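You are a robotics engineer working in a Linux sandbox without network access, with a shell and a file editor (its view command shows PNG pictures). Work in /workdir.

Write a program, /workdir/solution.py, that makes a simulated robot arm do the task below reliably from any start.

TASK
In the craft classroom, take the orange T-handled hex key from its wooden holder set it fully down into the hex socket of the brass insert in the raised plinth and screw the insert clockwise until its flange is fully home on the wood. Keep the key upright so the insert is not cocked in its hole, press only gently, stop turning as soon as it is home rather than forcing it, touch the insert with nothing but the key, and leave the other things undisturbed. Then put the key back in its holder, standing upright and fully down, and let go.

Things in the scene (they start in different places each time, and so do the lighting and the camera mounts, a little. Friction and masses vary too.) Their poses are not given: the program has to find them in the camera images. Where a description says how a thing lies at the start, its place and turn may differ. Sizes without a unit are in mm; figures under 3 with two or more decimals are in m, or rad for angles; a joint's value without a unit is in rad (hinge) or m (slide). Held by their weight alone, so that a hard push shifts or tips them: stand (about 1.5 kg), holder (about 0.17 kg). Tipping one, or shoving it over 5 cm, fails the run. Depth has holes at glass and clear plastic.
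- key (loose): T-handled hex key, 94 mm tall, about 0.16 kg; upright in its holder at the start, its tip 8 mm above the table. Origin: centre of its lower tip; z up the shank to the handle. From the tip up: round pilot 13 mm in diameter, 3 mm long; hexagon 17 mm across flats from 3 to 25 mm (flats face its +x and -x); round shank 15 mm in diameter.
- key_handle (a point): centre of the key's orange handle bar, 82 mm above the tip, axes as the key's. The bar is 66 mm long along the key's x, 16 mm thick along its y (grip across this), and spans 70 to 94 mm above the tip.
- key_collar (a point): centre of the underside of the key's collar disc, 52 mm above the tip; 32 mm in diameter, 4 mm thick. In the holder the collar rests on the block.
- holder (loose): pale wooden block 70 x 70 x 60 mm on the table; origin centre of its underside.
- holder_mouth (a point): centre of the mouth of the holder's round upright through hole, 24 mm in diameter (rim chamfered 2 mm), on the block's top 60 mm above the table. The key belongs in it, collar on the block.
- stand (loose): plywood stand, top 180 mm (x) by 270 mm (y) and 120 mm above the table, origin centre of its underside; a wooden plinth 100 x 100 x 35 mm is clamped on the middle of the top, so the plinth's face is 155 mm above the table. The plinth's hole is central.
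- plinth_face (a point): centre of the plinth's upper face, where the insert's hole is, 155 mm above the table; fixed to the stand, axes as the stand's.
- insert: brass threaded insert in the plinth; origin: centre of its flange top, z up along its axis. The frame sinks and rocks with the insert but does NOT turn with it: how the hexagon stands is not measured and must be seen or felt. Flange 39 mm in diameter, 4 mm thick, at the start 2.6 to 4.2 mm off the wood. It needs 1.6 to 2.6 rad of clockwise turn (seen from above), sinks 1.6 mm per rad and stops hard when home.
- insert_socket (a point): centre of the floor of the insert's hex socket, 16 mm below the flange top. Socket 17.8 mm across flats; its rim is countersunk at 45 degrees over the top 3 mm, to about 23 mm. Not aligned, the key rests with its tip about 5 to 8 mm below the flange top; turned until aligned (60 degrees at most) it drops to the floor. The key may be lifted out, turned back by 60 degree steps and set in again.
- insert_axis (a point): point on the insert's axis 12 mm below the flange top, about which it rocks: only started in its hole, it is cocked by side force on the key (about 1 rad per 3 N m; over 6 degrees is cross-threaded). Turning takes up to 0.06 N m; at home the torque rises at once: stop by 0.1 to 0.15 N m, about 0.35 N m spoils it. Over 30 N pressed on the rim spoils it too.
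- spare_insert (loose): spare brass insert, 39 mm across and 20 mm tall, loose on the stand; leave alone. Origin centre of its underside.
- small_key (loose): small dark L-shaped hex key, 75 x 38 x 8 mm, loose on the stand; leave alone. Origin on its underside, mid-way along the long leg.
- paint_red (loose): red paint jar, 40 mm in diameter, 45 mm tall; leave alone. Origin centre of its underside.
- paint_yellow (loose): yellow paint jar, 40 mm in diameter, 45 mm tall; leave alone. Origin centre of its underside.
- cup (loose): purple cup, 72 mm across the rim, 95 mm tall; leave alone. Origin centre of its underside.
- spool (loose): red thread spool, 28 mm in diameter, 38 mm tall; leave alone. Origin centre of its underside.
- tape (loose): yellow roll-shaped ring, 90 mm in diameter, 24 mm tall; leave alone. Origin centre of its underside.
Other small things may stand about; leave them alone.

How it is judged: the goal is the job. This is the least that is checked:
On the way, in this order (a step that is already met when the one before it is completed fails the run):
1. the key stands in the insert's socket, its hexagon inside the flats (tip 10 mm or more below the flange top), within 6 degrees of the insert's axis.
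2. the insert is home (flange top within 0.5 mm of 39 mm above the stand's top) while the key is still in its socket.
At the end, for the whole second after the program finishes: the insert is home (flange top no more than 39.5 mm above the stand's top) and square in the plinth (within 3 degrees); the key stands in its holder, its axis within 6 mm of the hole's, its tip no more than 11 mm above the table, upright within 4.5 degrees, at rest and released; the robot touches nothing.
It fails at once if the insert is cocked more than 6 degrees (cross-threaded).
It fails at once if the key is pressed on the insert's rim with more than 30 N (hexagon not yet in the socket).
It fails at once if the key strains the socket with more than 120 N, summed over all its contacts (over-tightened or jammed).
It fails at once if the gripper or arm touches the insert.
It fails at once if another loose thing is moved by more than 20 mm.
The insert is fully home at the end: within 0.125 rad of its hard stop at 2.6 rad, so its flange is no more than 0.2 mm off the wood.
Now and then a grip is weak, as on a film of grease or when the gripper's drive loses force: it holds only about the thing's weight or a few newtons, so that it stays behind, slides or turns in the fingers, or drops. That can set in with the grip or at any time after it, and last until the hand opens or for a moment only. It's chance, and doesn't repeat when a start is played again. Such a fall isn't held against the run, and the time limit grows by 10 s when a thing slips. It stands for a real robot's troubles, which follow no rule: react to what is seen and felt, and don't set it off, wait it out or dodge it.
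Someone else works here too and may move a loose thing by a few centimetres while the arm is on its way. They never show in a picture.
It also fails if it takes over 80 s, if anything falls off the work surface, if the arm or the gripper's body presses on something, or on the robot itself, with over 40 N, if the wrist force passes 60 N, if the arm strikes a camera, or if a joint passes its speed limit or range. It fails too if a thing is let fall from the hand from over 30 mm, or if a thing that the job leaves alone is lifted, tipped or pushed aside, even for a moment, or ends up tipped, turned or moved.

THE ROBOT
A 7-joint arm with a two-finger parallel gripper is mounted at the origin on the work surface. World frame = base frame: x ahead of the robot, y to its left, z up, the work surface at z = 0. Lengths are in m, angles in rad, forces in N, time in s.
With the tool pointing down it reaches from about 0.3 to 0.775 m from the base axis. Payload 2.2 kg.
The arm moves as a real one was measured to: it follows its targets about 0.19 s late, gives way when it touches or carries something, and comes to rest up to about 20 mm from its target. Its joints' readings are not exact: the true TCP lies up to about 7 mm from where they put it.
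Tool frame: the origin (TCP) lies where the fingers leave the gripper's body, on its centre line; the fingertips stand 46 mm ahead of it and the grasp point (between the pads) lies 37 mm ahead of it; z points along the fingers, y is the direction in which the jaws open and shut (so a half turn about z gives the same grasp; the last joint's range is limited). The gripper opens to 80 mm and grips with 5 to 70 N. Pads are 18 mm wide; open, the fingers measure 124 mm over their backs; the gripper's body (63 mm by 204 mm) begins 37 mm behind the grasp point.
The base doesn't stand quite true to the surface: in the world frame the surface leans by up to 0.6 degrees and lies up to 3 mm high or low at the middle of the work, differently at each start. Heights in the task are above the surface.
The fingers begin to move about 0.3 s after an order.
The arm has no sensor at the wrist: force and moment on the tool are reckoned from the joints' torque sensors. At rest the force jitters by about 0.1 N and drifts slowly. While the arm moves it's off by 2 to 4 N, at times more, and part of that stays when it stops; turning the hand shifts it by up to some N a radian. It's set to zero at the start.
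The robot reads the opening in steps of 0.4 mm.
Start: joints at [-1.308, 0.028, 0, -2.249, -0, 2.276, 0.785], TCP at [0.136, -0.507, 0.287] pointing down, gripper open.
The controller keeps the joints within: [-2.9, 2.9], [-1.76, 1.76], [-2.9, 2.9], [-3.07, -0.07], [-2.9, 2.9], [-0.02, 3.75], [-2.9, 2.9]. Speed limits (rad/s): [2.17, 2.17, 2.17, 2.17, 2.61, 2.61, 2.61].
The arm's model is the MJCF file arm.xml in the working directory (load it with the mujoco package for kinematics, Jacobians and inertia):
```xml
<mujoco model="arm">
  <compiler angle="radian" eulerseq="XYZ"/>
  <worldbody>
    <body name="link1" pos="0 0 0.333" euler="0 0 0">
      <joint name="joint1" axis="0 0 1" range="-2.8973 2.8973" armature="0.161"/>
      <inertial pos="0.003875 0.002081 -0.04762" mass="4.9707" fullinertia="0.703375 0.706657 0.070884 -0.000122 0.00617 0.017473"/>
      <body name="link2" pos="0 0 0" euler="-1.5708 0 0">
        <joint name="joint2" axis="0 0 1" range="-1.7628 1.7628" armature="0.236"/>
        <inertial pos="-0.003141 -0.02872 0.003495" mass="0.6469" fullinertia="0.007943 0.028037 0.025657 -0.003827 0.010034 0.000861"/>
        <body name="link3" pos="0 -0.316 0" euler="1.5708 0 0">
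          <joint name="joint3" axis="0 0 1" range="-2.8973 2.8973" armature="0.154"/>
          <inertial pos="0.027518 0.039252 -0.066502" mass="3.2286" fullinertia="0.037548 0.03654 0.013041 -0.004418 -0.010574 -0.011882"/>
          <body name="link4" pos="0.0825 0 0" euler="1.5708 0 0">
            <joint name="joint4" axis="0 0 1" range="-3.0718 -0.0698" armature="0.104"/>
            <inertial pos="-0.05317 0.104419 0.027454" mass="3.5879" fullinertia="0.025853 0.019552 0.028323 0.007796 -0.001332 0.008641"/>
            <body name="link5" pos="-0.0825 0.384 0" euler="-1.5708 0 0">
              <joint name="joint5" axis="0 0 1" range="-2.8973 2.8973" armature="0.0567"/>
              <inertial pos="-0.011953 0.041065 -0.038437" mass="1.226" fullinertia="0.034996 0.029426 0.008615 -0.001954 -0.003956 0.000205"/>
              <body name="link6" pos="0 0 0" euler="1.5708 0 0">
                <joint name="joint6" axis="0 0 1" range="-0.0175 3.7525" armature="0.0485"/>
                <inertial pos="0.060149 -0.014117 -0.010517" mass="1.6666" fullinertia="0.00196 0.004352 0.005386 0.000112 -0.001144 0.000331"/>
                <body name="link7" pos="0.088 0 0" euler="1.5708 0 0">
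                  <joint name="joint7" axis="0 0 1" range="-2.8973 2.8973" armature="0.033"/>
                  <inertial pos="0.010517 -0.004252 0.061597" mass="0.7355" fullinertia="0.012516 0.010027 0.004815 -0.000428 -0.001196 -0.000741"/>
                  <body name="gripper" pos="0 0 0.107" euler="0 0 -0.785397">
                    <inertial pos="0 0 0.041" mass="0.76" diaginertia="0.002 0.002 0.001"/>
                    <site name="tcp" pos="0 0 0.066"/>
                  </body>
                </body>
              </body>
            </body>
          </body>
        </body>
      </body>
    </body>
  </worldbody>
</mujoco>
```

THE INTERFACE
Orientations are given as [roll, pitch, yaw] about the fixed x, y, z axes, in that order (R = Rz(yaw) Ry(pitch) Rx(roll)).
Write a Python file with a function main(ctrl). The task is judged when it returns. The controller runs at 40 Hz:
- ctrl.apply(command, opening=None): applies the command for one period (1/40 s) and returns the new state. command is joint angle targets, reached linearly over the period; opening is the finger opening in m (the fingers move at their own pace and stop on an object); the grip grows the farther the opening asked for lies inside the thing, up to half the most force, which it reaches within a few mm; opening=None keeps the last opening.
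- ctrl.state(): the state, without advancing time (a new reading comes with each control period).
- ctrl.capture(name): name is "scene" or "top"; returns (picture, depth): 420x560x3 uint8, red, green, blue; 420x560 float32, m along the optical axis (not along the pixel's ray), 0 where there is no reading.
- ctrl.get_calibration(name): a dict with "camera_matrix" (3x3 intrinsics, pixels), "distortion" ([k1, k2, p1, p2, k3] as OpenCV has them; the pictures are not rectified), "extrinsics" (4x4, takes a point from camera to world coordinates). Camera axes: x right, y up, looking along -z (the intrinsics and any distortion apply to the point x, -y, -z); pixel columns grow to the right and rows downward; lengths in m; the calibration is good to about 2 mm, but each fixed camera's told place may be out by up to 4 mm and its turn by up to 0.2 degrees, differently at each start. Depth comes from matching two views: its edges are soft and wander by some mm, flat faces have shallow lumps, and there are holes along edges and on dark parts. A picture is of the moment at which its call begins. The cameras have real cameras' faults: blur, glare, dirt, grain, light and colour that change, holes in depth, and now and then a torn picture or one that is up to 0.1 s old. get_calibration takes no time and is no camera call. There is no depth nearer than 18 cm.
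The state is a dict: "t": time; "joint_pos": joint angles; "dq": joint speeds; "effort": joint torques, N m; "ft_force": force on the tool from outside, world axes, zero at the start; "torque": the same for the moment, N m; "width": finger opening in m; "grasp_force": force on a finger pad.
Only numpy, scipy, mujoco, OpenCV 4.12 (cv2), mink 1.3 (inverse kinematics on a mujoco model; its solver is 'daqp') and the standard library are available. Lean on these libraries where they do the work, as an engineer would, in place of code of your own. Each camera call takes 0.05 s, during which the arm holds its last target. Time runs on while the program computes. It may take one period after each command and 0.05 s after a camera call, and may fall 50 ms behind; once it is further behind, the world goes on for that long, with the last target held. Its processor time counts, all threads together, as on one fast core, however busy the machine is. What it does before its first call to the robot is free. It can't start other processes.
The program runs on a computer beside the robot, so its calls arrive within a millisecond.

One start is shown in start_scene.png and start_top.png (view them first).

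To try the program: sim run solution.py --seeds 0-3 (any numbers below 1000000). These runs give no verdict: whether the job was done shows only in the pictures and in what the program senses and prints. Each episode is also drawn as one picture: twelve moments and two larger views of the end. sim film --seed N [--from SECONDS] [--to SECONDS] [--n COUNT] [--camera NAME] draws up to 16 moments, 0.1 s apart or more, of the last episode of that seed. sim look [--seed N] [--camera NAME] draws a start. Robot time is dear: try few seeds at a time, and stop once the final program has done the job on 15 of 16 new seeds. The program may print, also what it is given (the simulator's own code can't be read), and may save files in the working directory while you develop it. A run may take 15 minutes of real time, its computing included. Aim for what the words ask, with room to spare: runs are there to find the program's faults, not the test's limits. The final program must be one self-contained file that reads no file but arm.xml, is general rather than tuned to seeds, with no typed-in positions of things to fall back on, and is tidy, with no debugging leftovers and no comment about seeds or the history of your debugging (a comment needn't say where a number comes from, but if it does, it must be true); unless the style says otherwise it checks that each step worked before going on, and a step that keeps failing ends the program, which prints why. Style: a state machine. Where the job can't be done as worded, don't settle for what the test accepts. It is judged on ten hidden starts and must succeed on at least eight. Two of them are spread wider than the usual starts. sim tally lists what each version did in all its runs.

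View /workdir/start_scene.png

View /workdir/start_top.png

```bash
cd /workdir; ls -la; sim --help; sim run --help; sim film --help; sim look --help; nproc; python -V
```

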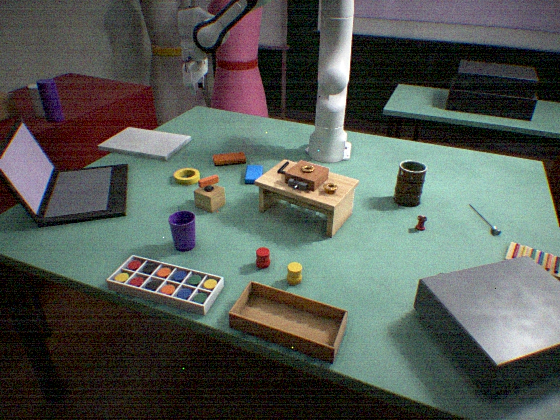

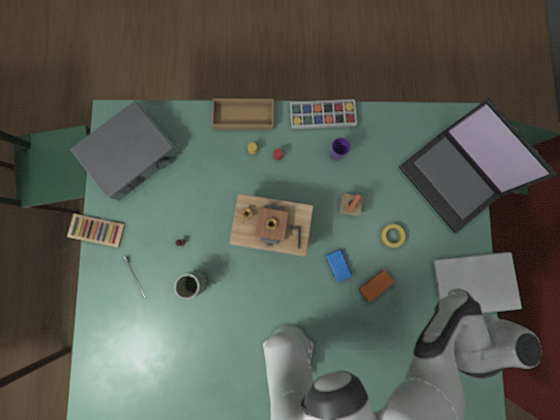

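```text
total 868
drwxr-xr-x  3 agent agent   4096 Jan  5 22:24 .
drwxr-xr-x 23 root  root    4096 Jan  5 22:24 ..
-rw-r--r--  1 agent agent   2539 Jan  1  1970 arm.xml
drwxr-xr-x  2 agent agent   4096 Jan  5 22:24 pics
-rw-r--r--  1 agent agent 501134 Jan  1  1970 start_scene.png
-rw-r--r--  1 agent agent 364974 Jan  1  1970 start_top.png
usage: sim [-h] {run,look,film,tally} ...

positional arguments:
  {run,look,film,tally}

options:
  -h, --help            show this help message and exit
usage: sim run [-h] [--seeds SEEDS] [--film] program

positional arguments:
  program

options:
  -h, --help     show this help message and exit
  --seeds SEEDS
  --film
usage: sim film [-h] [--seed SEED] [--from START] [--to STOP] [--n N]
                [--camera CAMERA]

options:
  -h, --help       show this help message and exit
  --seed SEED
  --from START
  --to STOP
  --n N
  --camera CAMERA
usage: sim look [-h] [--seed SEED] [--camera CAMERA]

options:
  -h, --help       show this help message and exit
  --seed SEED
  --camera CAMERA
4
Python 3.13.15
```

```bash
cd /workdir; mkdir -p data dev; cat > dev/cap.py <<'E'
import numpy as np, pickle, time, os
def main(ctrl):
    d={}
    for n in ("top","scene"):
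        d[n]=dict(cal=ctrl.get_calibration(n),fr=[ctrl.capture(n) for _ in range(6)])
    d['s']=ctrl.state()
    tag="%d"%(abs(d['top']['cal']['extrinsics'][0][3])*1e7)
    pickle.dump(d,open(f"data/cap_{tag}.pkl","wb"))
    print(tag,d['s'],d['top']['cal'],d['scene']['cal'])
E
time sim run dev/cap.py --seeds 0-7; ls data pics
```

```text
seed 0: ran (1.9 s)
  peaks (forces smoothed over 0.04 s; joint_speed as a share of its limit): {'wrist_N': 0.06, 'joint_speed': 0.0}
  printed:
    3732312 {'t': 0.6, 'joint_pos': array([-1.30810151e+00,  3.27486178e-02,  9.51484749e-05, -2.24796940e+00,
           -6.78172356e-06,  2.27638019e+00,  7.85397843e-01]), 'dq': array([-1.63752902e-03, -2.13810395e-05,  8.75620728e-04,  1.01318020e-03,
            1.28148837e-03,  3.28534830e-04, -1.35765725e-03]), 'effort': array([ 1.21410141e-02, -2.96679146e+01,  7.08092959e-02,  2.12202845e+01,
            5.02894735e-01,  2.33330450e+00, -6.76468594e-02]), 'ft_force': array([-0.0596722 , -0.31695693, -0.01762511]), 'torque': array([-0.03988341,  0.00673232, -0.00871263]), 'grasp_force': 0.0, 'width': 0.080503} {'camera_matrix': array([[320.55625,   0.     , 281.67   ],
           [  0.     , 320.6525 , 203.83875],
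           [  0.     ,   0.     ,   1.     ]]), 'distortion': array([-0.0326 ,  0.03686, -0.00016, -0.00024, -0.01284]), 'extrinsics': array([[-0.00590293,  0.99011317, -0.14014661,  0.37323128],
           [-0.99997644, -0.00633574, -0.00264231,  0.01813791],
           [-0.00350412,  0.14012771,  0.99012724,  1.24943751],
           [ 0.        ,  0.        ,  0.        ,  1.        ]])} {'camera_matrix': array([[418.5125,   0.    , 283.    ],
           [  0.    , 418.5125, 186.05  ],
           [  0.    ,   0.    ,   1.    ]]), 'distortion': array([ 0.16, -0.22,  0.  ,  0.  ,  0.  ]), 'extrinsics': array([[-0.35183585, -0.50624279,  0.78735619,  1.48366626],
           [ 0.9359883 , -0.2008004 ,  0.28914548,  0.39092087],
           [ 0.01172362,  0.83868793,  0.5444861 ,  0.77799983],
           [ 0.        ,  0.        ,  0.        ,  1.        ]])}
seed 1: ran (1.9 s)
  peaks (forces smoothed over 0.04 s; joint_speed as a share of its limit): {'wrist_N': 0.05, 'joint_speed': 0.0}
  printed:
    3685041 {'t': 0.6, 'joint_pos': array([-1.30810837e+00,  3.27498297e-02,  1.01455294e-04, -2.24795672e+00,
           -1.42993788e-05,  2.27636627e+00,  7.85385297e-01]), 'dq': array([ 0.00173057, -0.00015754,  0.00086747,  0.0012289 ,  0.00049539,
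           -0.00144193,  0.0006804 ]), 'effort': array([  0.22275405, -29.80141081,   0.21503415,  21.31152624,
             0.51600178,   2.43456405,  -0.07524028]), 'ft_force': array([-0.07476874, -0.00177376,  0.02836258]), 'torque': array([ 0.00177206,  0.00628164, -0.0025608 ]), 'grasp_force': 0.0, 'width': 0.080503} {'camera_matrix': array([[320.55625,   0.     , 281.67   ],
           [  0.     , 320.6525 , 203.83875],
           [  0.     ,   0.     ,   1.     ]]), 'distortion': array([-0.0326 ,  0.03686, -0.00016, -0.00024, -0.01284]), 'extrinsics': array([[-2.00616417e-02,  9.89834454e-01, -1.40802291e-01,
             3.68504126e-01],
           [-9.99797306e-01, -2.01005738e-02,  1.14582534e-03,
             3.56062969e-02],
           [-1.69602944e-03,  1.40796738e-01,  9.90037071e-01,
             1.27067072e+00],
           [ 0.00000000e+00,  0.00000000e+00,  0.00000000e+00,
             1.00000000e+00]])} {'camera_matrix': array([[418.5125,   0.    , 283.    ],
           [  0.    , 418.5125, 186.05  ],
           [  0.    ,   0.    ,   1.    ]]), 'distortion': array([ 0.16, -0.22,  0.  ,  0.  ,  0.  ]), 'extrinsics': array([[-0.32485451, -0.49016085,  0.80883366,  1.49152051],
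           [ 0.94571644, -0.17693049,  0.27260964,  0.37364892],
           [ 0.00948476,  0.85348576,  0.52102984,  0.72874462],
           [ 0.        ,  0.        ,  0.        ,  1.        ]])}
seed 2: ran (1.9 s)
  peaks (forces smoothed over 0.04 s; joint_speed as a share of its limit): {'wrist_N': 0.05, 'joint_speed': 0.0}
  printed:
    3654210 {'t': 0.6, 'joint_pos': array([-1.30810866e+00,  3.27540210e-02,  9.59641371e-05, -2.24796311e+00,
           -7.68239976e-06,  2.27636680e+00,  7.85395220e-01]), 'dq': array([ 0.0001902 , -0.00210425, -0.00037731,  0.0005486 ,  0.00111864,
           -0.00103379,  0.00045086]), 'effort': array([ -0.12826218, -29.69118724,  -0.14339975,  21.28471992,
             0.46045859,   2.36109596,  -0.07918058]), 'ft_force': array([ 0.10700728, -0.04332385, -0.1260553 ]), 'torque': array([ 0.01031204,  0.00371562, -0.00105053]), 'grasp_force': 0.0, 'width': 0.080503} {'camera_matrix': array([[320.55625,   0.     , 281.67   ],
           [  0.     , 320.6525 , 203.83875],
           [  0.     ,   0.     ,   1.     ]]), 'distortion': array([-0.0326 ,  0.03686, -0.00016, -0.00024, -0.01284]), 'extrinsics': array([[ 0.01476647,  0.98926092, -0.14541249,  0.365421  ],
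           [-0.99967898,  0.01760085,  0.01822477,  0.04399563],
           [ 0.02058844,  0.1450967 ,  0.98920325,  1.2717483 ],
           [ 0.        ,  0.        ,  0.        ,  1.        ]])} {'camera_matrix': array([[418.5125,   0.    , 283.    ],
           [  0.    , 418.5125, 186.05  ],
           [  0.    ,   0.    ,   1.    ]]), 'distortion': array([ 0.16, -0.22,  0.  ,  0.  ,  0.  ]), 'extrinsics': array([[-0.3509499 , -0.50865145,  0.78619837,  1.50213302],
           [ 0.93626551, -0.1766891 ,  0.30362454,  0.39449726],
           [-0.01552638,  0.84264742,  0.53824183,  0.76488421],
           [ 0.        ,  0.        ,  0.        ,  1.        ]])}
seed 3: ran (1.9 s)
  peaks (forces smoothed over 0.04 s; joint_speed as a share of its limit): {'wrist_N': 0.06, 'joint_speed': 0.0}
  printed:
    3682973 {'t': 0.6, 'joint_pos': array([-1.30810771e+00,  3.27548014e-02,  1.07534820e-04, -2.24796152e+00,
           -5.70206688e-06,  2.27636676e+00,  7.85392090e-01]), 'dq': array([-1.68498358e-03, -1.51759571e-03, -1.34761911e-03, -3.78138450e-04,
           -1.86455324e-03, -6.11481276e-05, -6.90225518e-04]), 'effort': array([ -0.25026535, -29.74625497,  -0.21490647,  21.13307652,
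             0.49156239,   2.43686303,  -0.13510343]), 'ft_force': array([-0.15624373,  0.04059066,  0.08942541]), 'torque': array([-0.01061348,  0.0014682 , -0.00918613]), 'grasp_force': 0.0, 'width': 0.080503} {'camera_matrix': array([[320.55625,   0.     , 281.67   ],
           [  0.     , 320.6525 , 203.83875],
           [  0.     ,   0.     ,   1.     ]]), 'distortion': array([-0.0326 ,  0.03686, -0.00016, -0.00024, -0.01284]), 'extrinsics': array([[ 0.02330708,  0.99197953, -0.12423118,  0.36829739],
           [-0.99966504,  0.0217265 , -0.01406269,  0.03223762],
           [-0.01125079,  0.12451733,  0.99215364,  1.26999112],
           [ 0.        ,  0.        ,  0.        ,  1.        ]])} {'camera_matrix': array([[418.5125,   0.    , 283.    ],
           [  0.    , 418.5125, 186.05  ],
           [  0.    ,   0.    ,   1.    ]]), 'distortion': array([ 0.16, -0.22,  0.  ,  0.  ,  0.  ]), 'extrinsics': array([[-0.34516665, -0.51515289,  0.78452373,  1.4944448 ],
           [ 0.93851437, -0.1831063 ,  0.29268219,  0.38169354],
           [-0.00712484,  0.83731092,  0.54668058,  0.77067559],
           [ 0.        ,  0.        ,  0.        ,  1.        ]])}
seed 4: ran (1.9 s)
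  peaks (forces smoothed over 0.04 s; joint_speed as a share of its limit): {'wrist_N': 0.07, 'joint_speed': 0.0}
  printed:
    3661278 {'t': 0.6, 'joint_pos': array([-1.30809744e+00,  3.27434681e-02,  1.02028813e-04, -2.24796079e+00,
           -1.29695933e-05,  2.27637535e+00,  7.85397904e-01]), 'dq': array([ 0.00014238,  0.00086018,  0.00052453,  0.0010555 , -0.00144036,
            0.00023829,  0.00174443]), 'effort': array([  0.17703011, -29.83559917,   0.16400883,  21.26561158,
             0.47377686,   2.39058261,  -0.07892637]), 'ft_force': array([ 0.07094491, -0.04346264, -0.05698796]), 'torque': array([ 0.0061421 , -0.01492564, -0.01078876]), 'grasp_force': 0.0, 'width': 0.080503} {'camera_matrix': array([[320.55625,   0.     , 281.67   ],
           [  0.     , 320.6525 , 203.83875],
           [  0.     ,   0.     ,   1.     ]]), 'distortion': array([-0.0326 ,  0.03686, -0.00016, -0.00024, -0.01284]), 'extrinsics': array([[ 0.01315535,  0.98928042, -0.14543445,  0.36612784],
           [-0.99984175,  0.01127252, -0.01376275,  0.02434872],
           [-0.01197581,  0.14559249,  0.98927216,  1.27768218],
           [ 0.        ,  0.        ,  0.        ,  1.        ]])} {'camera_matrix': array([[418.5125,   0.    , 283.    ],
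           [  0.    , 418.5125, 186.05  ],
           [  0.    ,   0.    ,   1.    ]]), 'distortion': array([ 0.16, -0.22,  0.  ,  0.  ,  0.  ]), 'extrinsics': array([[-0.33569153, -0.4887676 ,  0.80524371,  1.50429588],
           [ 0.94194386, -0.16757269,  0.29096592,  0.41092784],
           [-0.00727786,  0.85616916,  0.51664437,  0.75689337],
           [ 0.        ,  0.        ,  0.        ,  1.        ]])}
seed 5: ran (1.9 s)
  peaks (forces smoothed over 0.04 s; joint_speed as a share of its limit): {'wrist_N': 0.11, 'joint_speed': 0.0}
  printed:
    3671312 {'t': 0.6, 'joint_pos': array([-1.30809249e+00,  3.27611889e-02,  9.46185469e-05, -2.24796536e+00,
           -1.67339150e-06,  2.27636733e+00,  7.85398631e-01]), 'dq': array([ 0.00124797, -0.00010307, -0.00020973, -0.00038611,  0.0002854 ,
            0.00063569,  0.00057199]), 'effort': array([-7.85960526e-02, -2.96427678e+01,  8.81392248e-03,  2.13613516e+01,
            5.22691482e-01,  2.38419309e+00, -3.47122450e-02]), 'ft_force': array([-0.02836726, -0.03481631, -0.11422377]), 'torque': array([-0.00044804,  0.01077069,  0.0112041 ]), 'grasp_force': 0.0, 'width': 0.080503} {'camera_matrix': array([[320.55625,   0.     , 281.67   ],
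           [  0.     , 320.6525 , 203.83875],
           [  0.     ,   0.     ,   1.     ]]), 'distortion': array([-0.0326 ,  0.03686, -0.00016, -0.00024, -0.01284]), 'extrinsics': array([[-0.01477158,  0.99070261, -0.13524105,  0.36713124],
           [-0.99985625, -0.01350938,  0.01024604,  0.03657544],
           [ 0.00832376,  0.13537296,  0.99075975,  1.26002904],
           [ 0.        ,  0.        ,  0.        ,  1.        ]])} {'camera_matrix': array([[418.5125,   0.    , 283.    ],
           [  0.    , 418.5125, 186.05  ],
           [  0.    ,   0.    ,   1.    ]]), 'distortion': array([ 0.16, -0.22,  0.  ,  0.  ,  0.  ]), 'extrinsics': array([[-0.36091979, -0.49087178,  0.79295763,  1.48904553],
           [ 0.93218395, -0.21518486,  0.2910817 ,  0.37523709],
           [ 0.02774869,  0.84423952,  0.53524727,  0.76211123],
           [ 0.        ,  0.        ,  0.        ,  1.        ]])}
seed 6: ran (1.9 s)
  peaks (forces smoothed over 0.04 s; joint_speed as a share of its limit): {'wrist_N': 0.06, 'joint_speed': 0.0}
  printed:
    4039543 {'t': 0.6, 'joint_pos': array([-1.30810980e+00,  3.27457947e-02,  9.46960938e-05, -2.24795880e+00,
           -1.91843131e-06,  2.27636667e+00,  7.85409725e-01]), 'dq': array([-0.00017444, -0.00030978, -0.00109391,  0.00017219,  0.0001654 ,
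           -0.00074247, -0.00107742]), 'effort': array([  0.07944187, -29.68513571,   0.15247863,  21.19909938,
             0.38513801,   2.42886298,  -0.07198804]), 'ft_force': array([0.11141003, 0.08766933, 0.08744871]), 'torque': array([ 0.00703754,  0.00345799, -0.01181915]), 'grasp_force': 0.0, 'width': 0.080503} {'camera_matrix': array([[320.55625,   0.     , 281.67   ],
           [  0.     , 320.6525 , 203.83875],
           [  0.     ,   0.     ,   1.     ]]), 'distortion': array([-0.0326 ,  0.03686, -0.00016, -0.00024, -0.01284]), 'extrinsics': array([[ 1.18998945e-02,  9.93136723e-01, -1.16352236e-01,
             4.03954323e-01],
           [-9.99929164e-01,  1.18473385e-02, -1.14329244e-03,
             1.87108585e-02],
           [ 2.43018619e-04,  1.16357599e-01,  9.93207355e-01,
             1.26505909e+00],
           [ 0.00000000e+00,  0.00000000e+00,  0.00000000e+00,
             1.00000000e+00]])} {'camera_matrix': array([[418.5125,   0.    , 283.    ],
           [  0.    , 418.5125, 186.05  ],
           [  0.    ,   0.    ,   1.    ]]), 'distortion': array([ 0.16, -0.22,  0.  ,  0.  ,  0.  ]), 'extrinsics': array([[-0.3371205 , -0.5019834 ,  0.79646873,  1.49017228],
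           [ 0.94144395, -0.18491515,  0.28193914,  0.38643237],
           [ 0.00575037,  0.84487813,  0.53492792,  0.76249484],
           [ 0.        ,  0.        ,  0.        ,  1.        ]])}
seed 7: ran (1.9 s)
  peaks (forces smoothed over 0.04 s; joint_speed as a share of its limit): {'wrist_N': 0.04, 'joint_speed': 0.0}
  printed:
    3494112 {'t': 0.6, 'joint_pos': array([-1.30808950e+00,  3.27489702e-02,  1.03573546e-04, -2.24796409e+00,
           -4.03454757e-06,  2.27638638e+00,  7.85400672e-01]), 'dq': array([ 1.38230833e-03, -3.09060199e-04, -1.97028854e-04,  6.07822384e-04,
            6.79450544e-05,  1.13230201e-03, -5.50518239e-05]), 'effort': array([ -0.19207455, -29.65991775,  -0.18100968,  21.3019989 ,
             0.45641873,   2.45341964,  -0.06810964]), 'ft_force': array([-0.04962038,  0.08249083, -0.02625733]), 'torque': array([ 0.00794601, -0.00468819,  0.00062995]), 'grasp_force': 0.0, 'width': 0.080503} {'camera_matrix': array([[320.55625,   0.     , 281.67   ],
           [  0.     , 320.6525 , 203.83875],
           [  0.     ,   0.     ,   1.     ]]), 'distortion': array([-0.0326 ,  0.03686, -0.00016, -0.00024, -0.01284]), 'extrinsics': array([[ 0.02877967,  0.98741532, -0.15550796,  0.34941125],
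           [-0.9993754 ,  0.02523159, -0.02474236,  0.0163629 ],
           [-0.02050727,  0.1561229 ,  0.98752473,  1.25344191],
           [ 0.        ,  0.        ,  0.        ,  1.        ]])} {'camera_matrix': array([[418.5125,   0.    , 283.    ],
           [  0.    , 418.5125, 186.05  ],
           [  0.    ,   0.    ,   1.    ]]), 'distortion': array([ 0.16, -0.22,  0.  ,  0.  ,  0.  ]), 'extrinsics': array([[-0.3370054 , -0.50601495,  0.79396236,  1.4748395 ],
           [ 0.94135637, -0.16622925,  0.29362563,  0.37040026],
           [-0.01659919,  0.84635495,  0.53236056,  0.74432431],
           [ 0.        ,  0.        ,  0.        ,  1.        ]])}
8 run
data:
cap_3494112.pkl
cap_3654210.pkl
cap_3661278.pkl
cap_3671312.pkl
cap_3682973.pkl
cap_3685041.pkl
cap_3732312.pkl
cap_4039543.pkl

pics:

real	0m14.020s
user	0m0.016s
sys	0m0.008s
```

```bash
cd /workdir; i=0; for t in 3732312 3685041 3654210 3682973 3661278 3671312 4039543 3494112; do mv data/cap_$t.pkl data/cap$i.pkl; i=$((i+1)); done
cat > dev/v1.py <<'E'
import numpy as np,pickle,cv2
def rays(cal):
    u,v=np.meshgrid(np.arange(560.),np.arange(420.))
    p=cv2.undistortPoints(np.stack([u,v],-1).reshape(-1,1,2),cal['camera_matrix'],cal['distortion']).reshape(420,560,2)
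    r=np.stack([p[...,0],-p[...,1],-np.ones((420,560))],-1)
    return r@cal['extrinsics'][:3,:3].T,cal['extrinsics'][:3,3]
if __name__=="__main__":
  for n in('top','scene'):
    T=[]
    for i in range(8):
        d=pickle.load(open(f'data/cap{i}.pkl','rb'))[n]
        im=np.median([f[0] for f in d['fr']],0).astype(np.uint8)[...,::-1]
        c=im[120:320,150:430] if n=='top' else im[110:310,150:430]
        T.append(cv2.resize(c,None,fx=1.8,fy=1.8,interpolation=cv2.INTER_CUBIC))
    cv2.imwrite(f'pics/all_{n}.png',np.vstack([np.hstack(T[:3]),np.hstack(T[3:6]),np.hstack(T[6:]+[T[0]*0])]))
  T=[]
  for n in('top','scene'):
    d=pickle.load(open(f'data/cap0.pkl','rb'))[n]
    r,o=rays(d['cal']); row=[]
    sl=(slice(170,270),slice(220,380)) if n=='top' else (slice(140,240),slice(190,350))
    row.append(d['fr'][0][0][sl][...,::-1])
    D=np.array([f[1] for f in d['fr']]);D[D==0]=np.nan
    for dep in (D[0],np.nanmedian(D,0)):
        z=o[2]+r[...,2]*dep
        c=cv2.applyColorMap(np.clip(np.nan_to_num((z+.02)/.2*255),0,255).astype(np.uint8),cv2.COLORMAP_TURBO);c[np.isnan(z)]=0
        row.append(c[sl])
    print(n,np.nanmedian(np.nanstd(D,0)[sl]))
    T.append(cv2.resize(np.hstack(row),None,fx=4,fy=4,interpolation=cv2.INTER_NEAREST))
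  cv2.imwrite('pics/d.png',np.vstack(T))
E
python dev/v1.py 2>/dev/null
```

View /workdir/pics/all_top.png

View /workdir/pics/all_scene.png

View /workdir/pics/d.png

```text
top 0.0032157882
scene 0.0033657446
```

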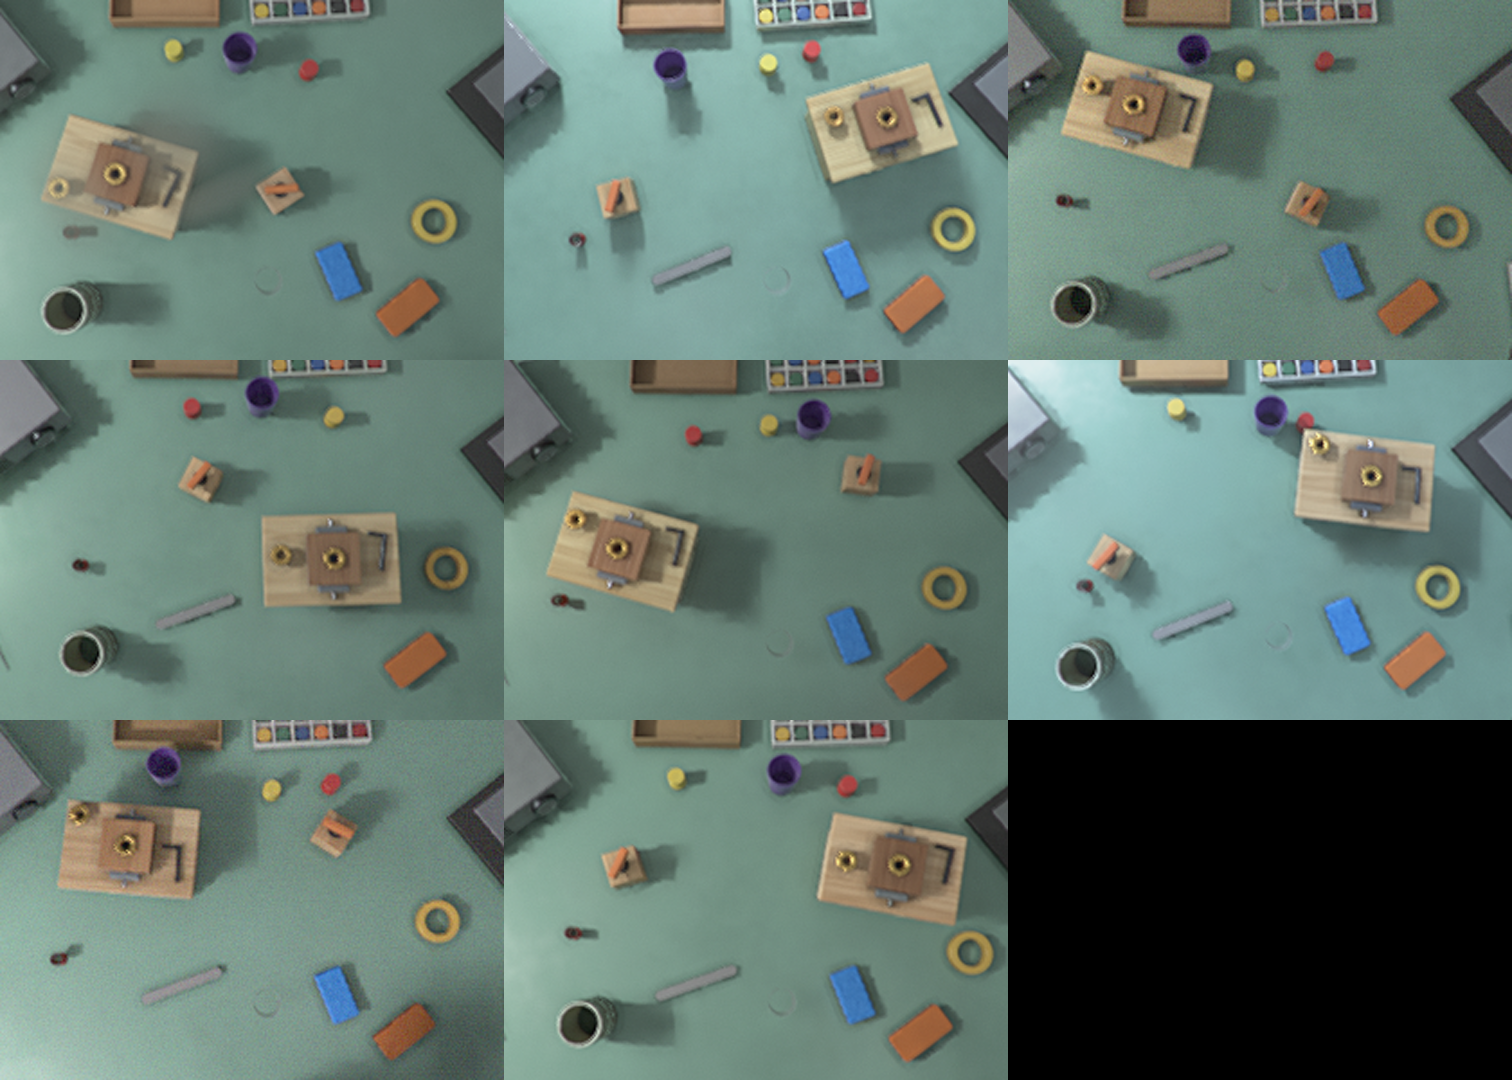

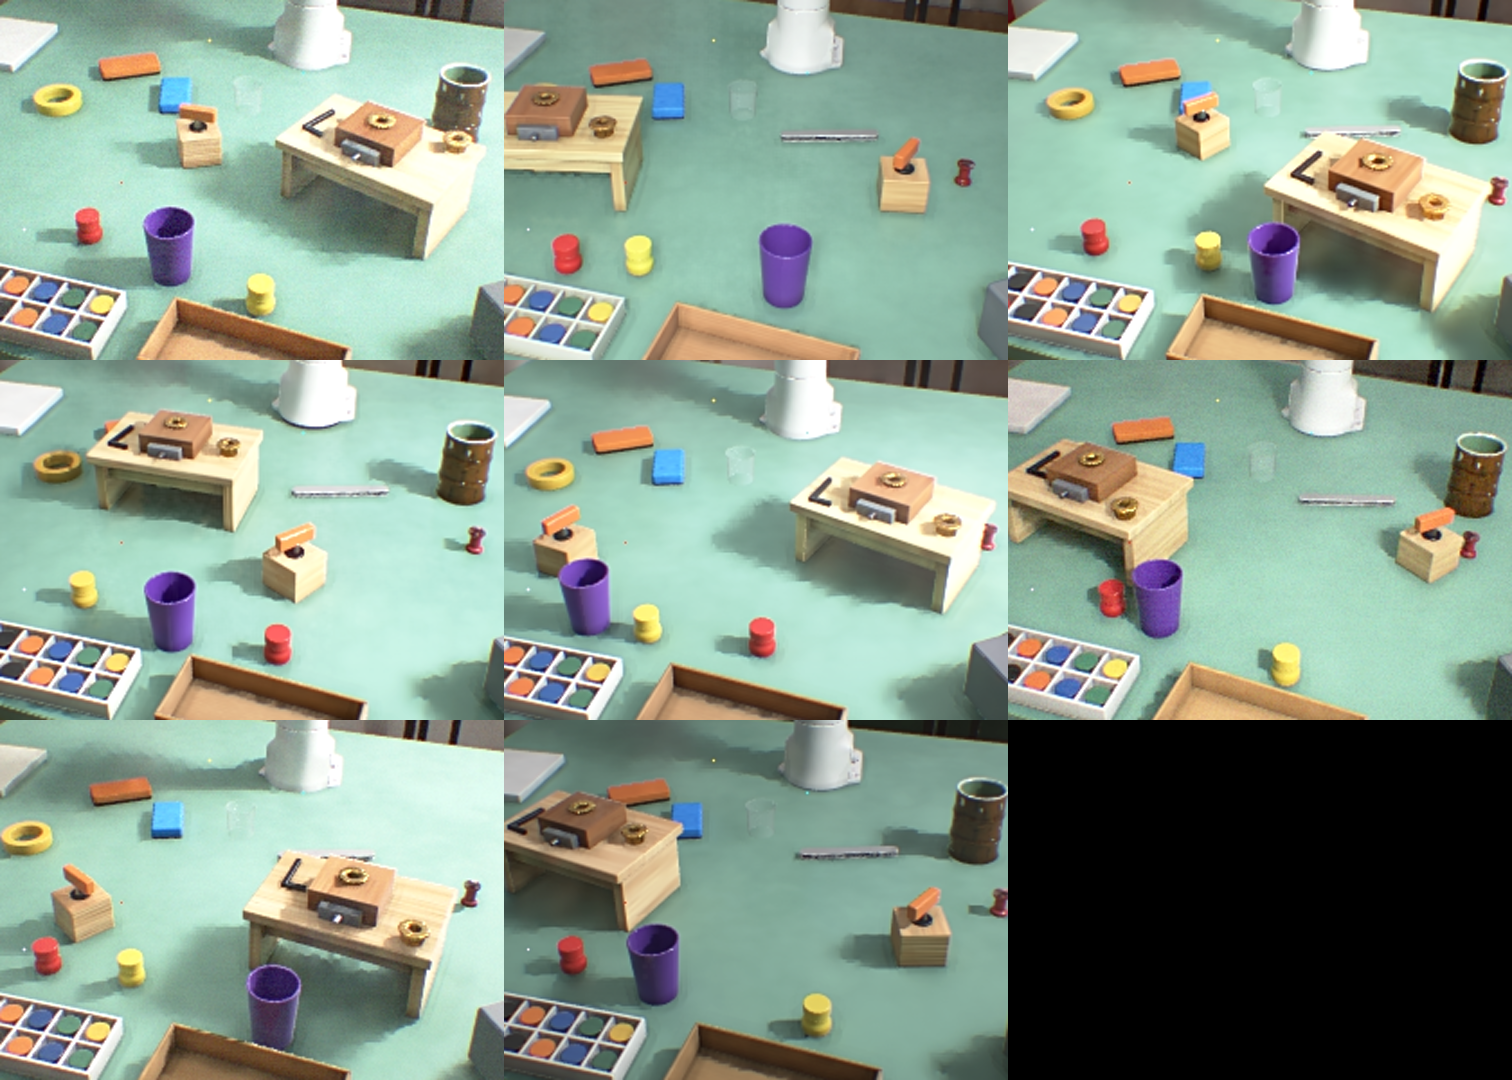

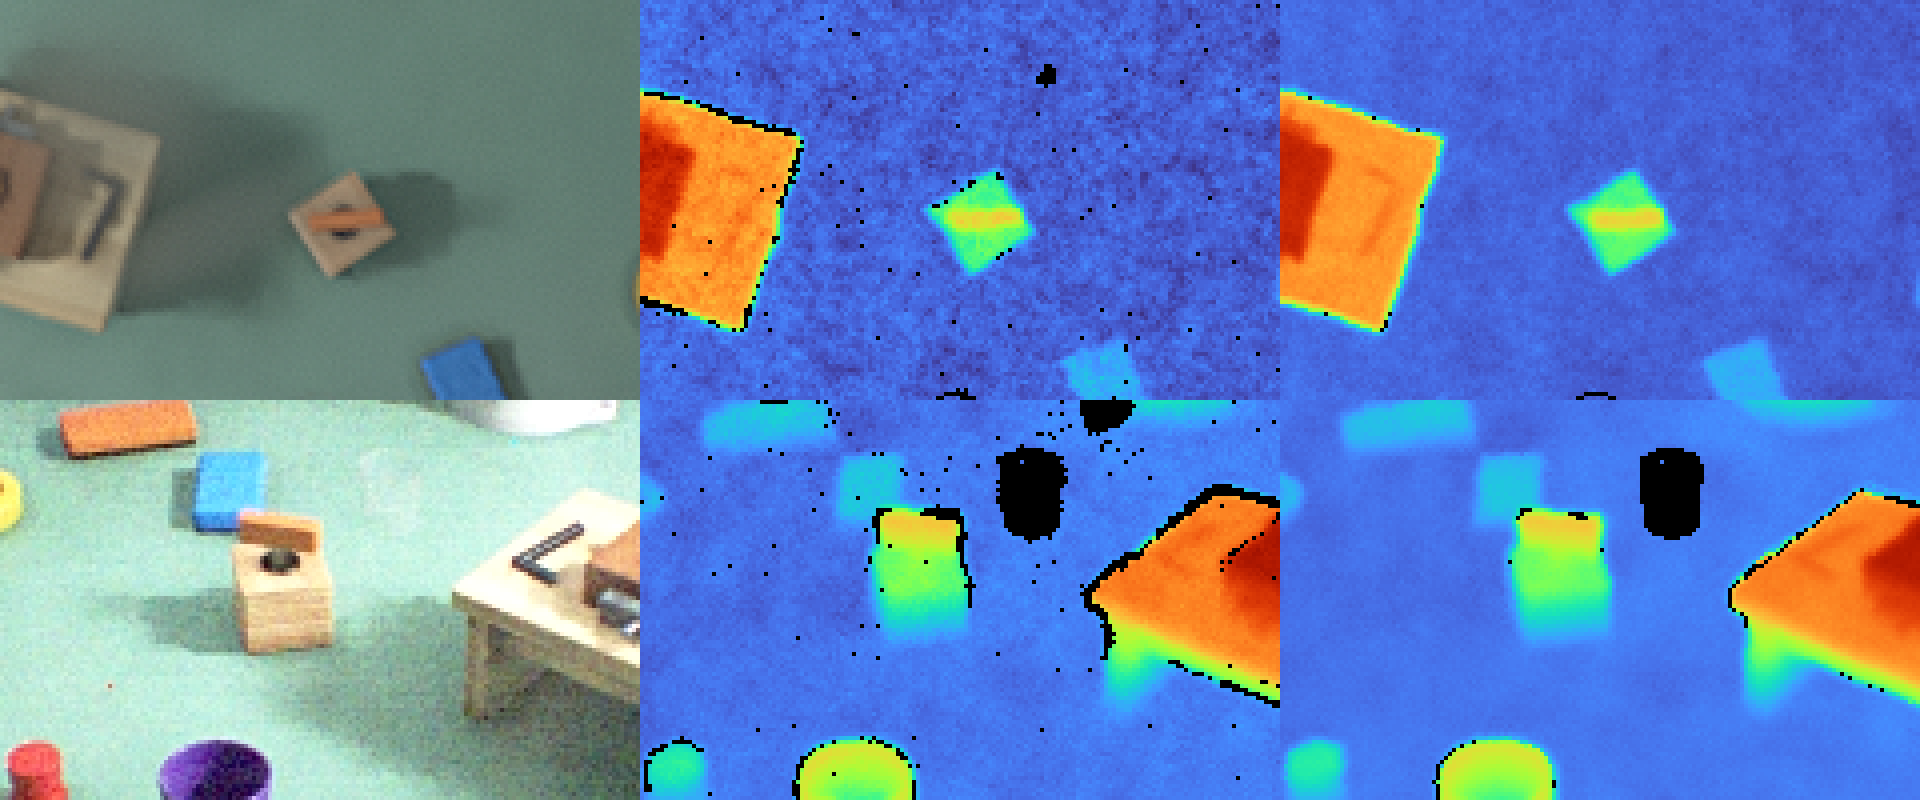

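```bash
cd /workdir; cat > dev/sysid.py <<'E'
import numpy as np, pickle, mujoco
from scipy.spatial.transform import Rotation as Ro
m=mujoco.MjModel.from_xml_path('arm.xml');d=mujoco.MjData(m)
def fk(q):
    d.qpos[:]=q;mujoco.mj_kinematics(m,d);mujoco.mj_comPos(m,d)
    J=np.zeros((6,7));mujoco.mj_jacSite(m,d,J[:3],J[3:],0)
    return d.site_xpos[0].copy(),d.site_xmat[0].reshape(3,3).copy(),J
def ik(p,R,q):
    q=q.copy()
    for _ in range(50):
        a,B,J=fk(q);e=np.r_[p-a,Ro.from_matrix(R@B.T).as_rotvec()]
        J[:,2]=0
        q+=np.clip(np.linalg.pinv(J)@e,-.2,.2)
        if abs(e).max()<1e-6:break
    return q
def main(ctrl):
    L=[];q=np.array(ctrl.state()['joint_pos'])
    def ap(x):
        s=ctrl.apply(x);L.append(np.r_[s['t'],x,s['joint_pos'],s['dq'],s['effort'],s['ft_force'],s['torque']])
    def mv(b,T,hold=.8,lin=False):
        nonlocal q
        n=max(1,int(T*40))
        for i in range(1,n+1):
            u=i/n;u=u if lin else u**3*(10-15*u+6*u*u);ap(q+(b-q)*u)
        q=b
        for i in range(int(hold*40)):ap(q)
    R=Ro.from_euler('xyz',[np.pi,0,0]).as_matrix();p=np.array([.52,.1,.36])
    q0=ik(p,R,np.array([0,0,0,-2,0,2,.78]))
    mv(ik(fk(q)[0]+[0,0,.08],fk(q)[1],q),.8,0)
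    mv(q0,2.2,1.2)
    for ax in range(3):
        e=np.eye(3)[ax]
        mv(ik(p+.04*e,R,q),.4);mv(q0,2.5,.6,True)
    e=np.eye(7)[6]
    mv(q0+.05*e,0);mv(q+.15*e,2,.5,True);mv(q+.6*e,2,.5,True);mv(q+1*e,1.2,.5,True);mv(q-4.5*e,4,.5);mv(q+3.5*e,5,.5,True)
    for j in range(6):
        mv(q+np.eye(7)[j]*.04*(-1)**j,.05,.7)
    np.save('data/sysid.npy',np.array(L))
E
sim run dev/sysid.py --seeds 0; python -c "import matplotlib; print(matplotlib.__version__)"
```

```text
seed 0: ran (40.43 s)
  peaks (forces smoothed over 0.04 s; joint_speed as a share of its limit): {'wrist_N': 1.67, 'joint_speed': 0.81}
seed 0 drawn, picture: /workdir/pics/film_9_0.png
1 run
Traceback (most recent call last):
  File "<string>", line 1, in <module>
    import matplotlib; print(matplotlib.__version__)
    ^^^^^^^^^^^^^^^^^
ModuleNotFoundError: No module named 'matplotlib'
```

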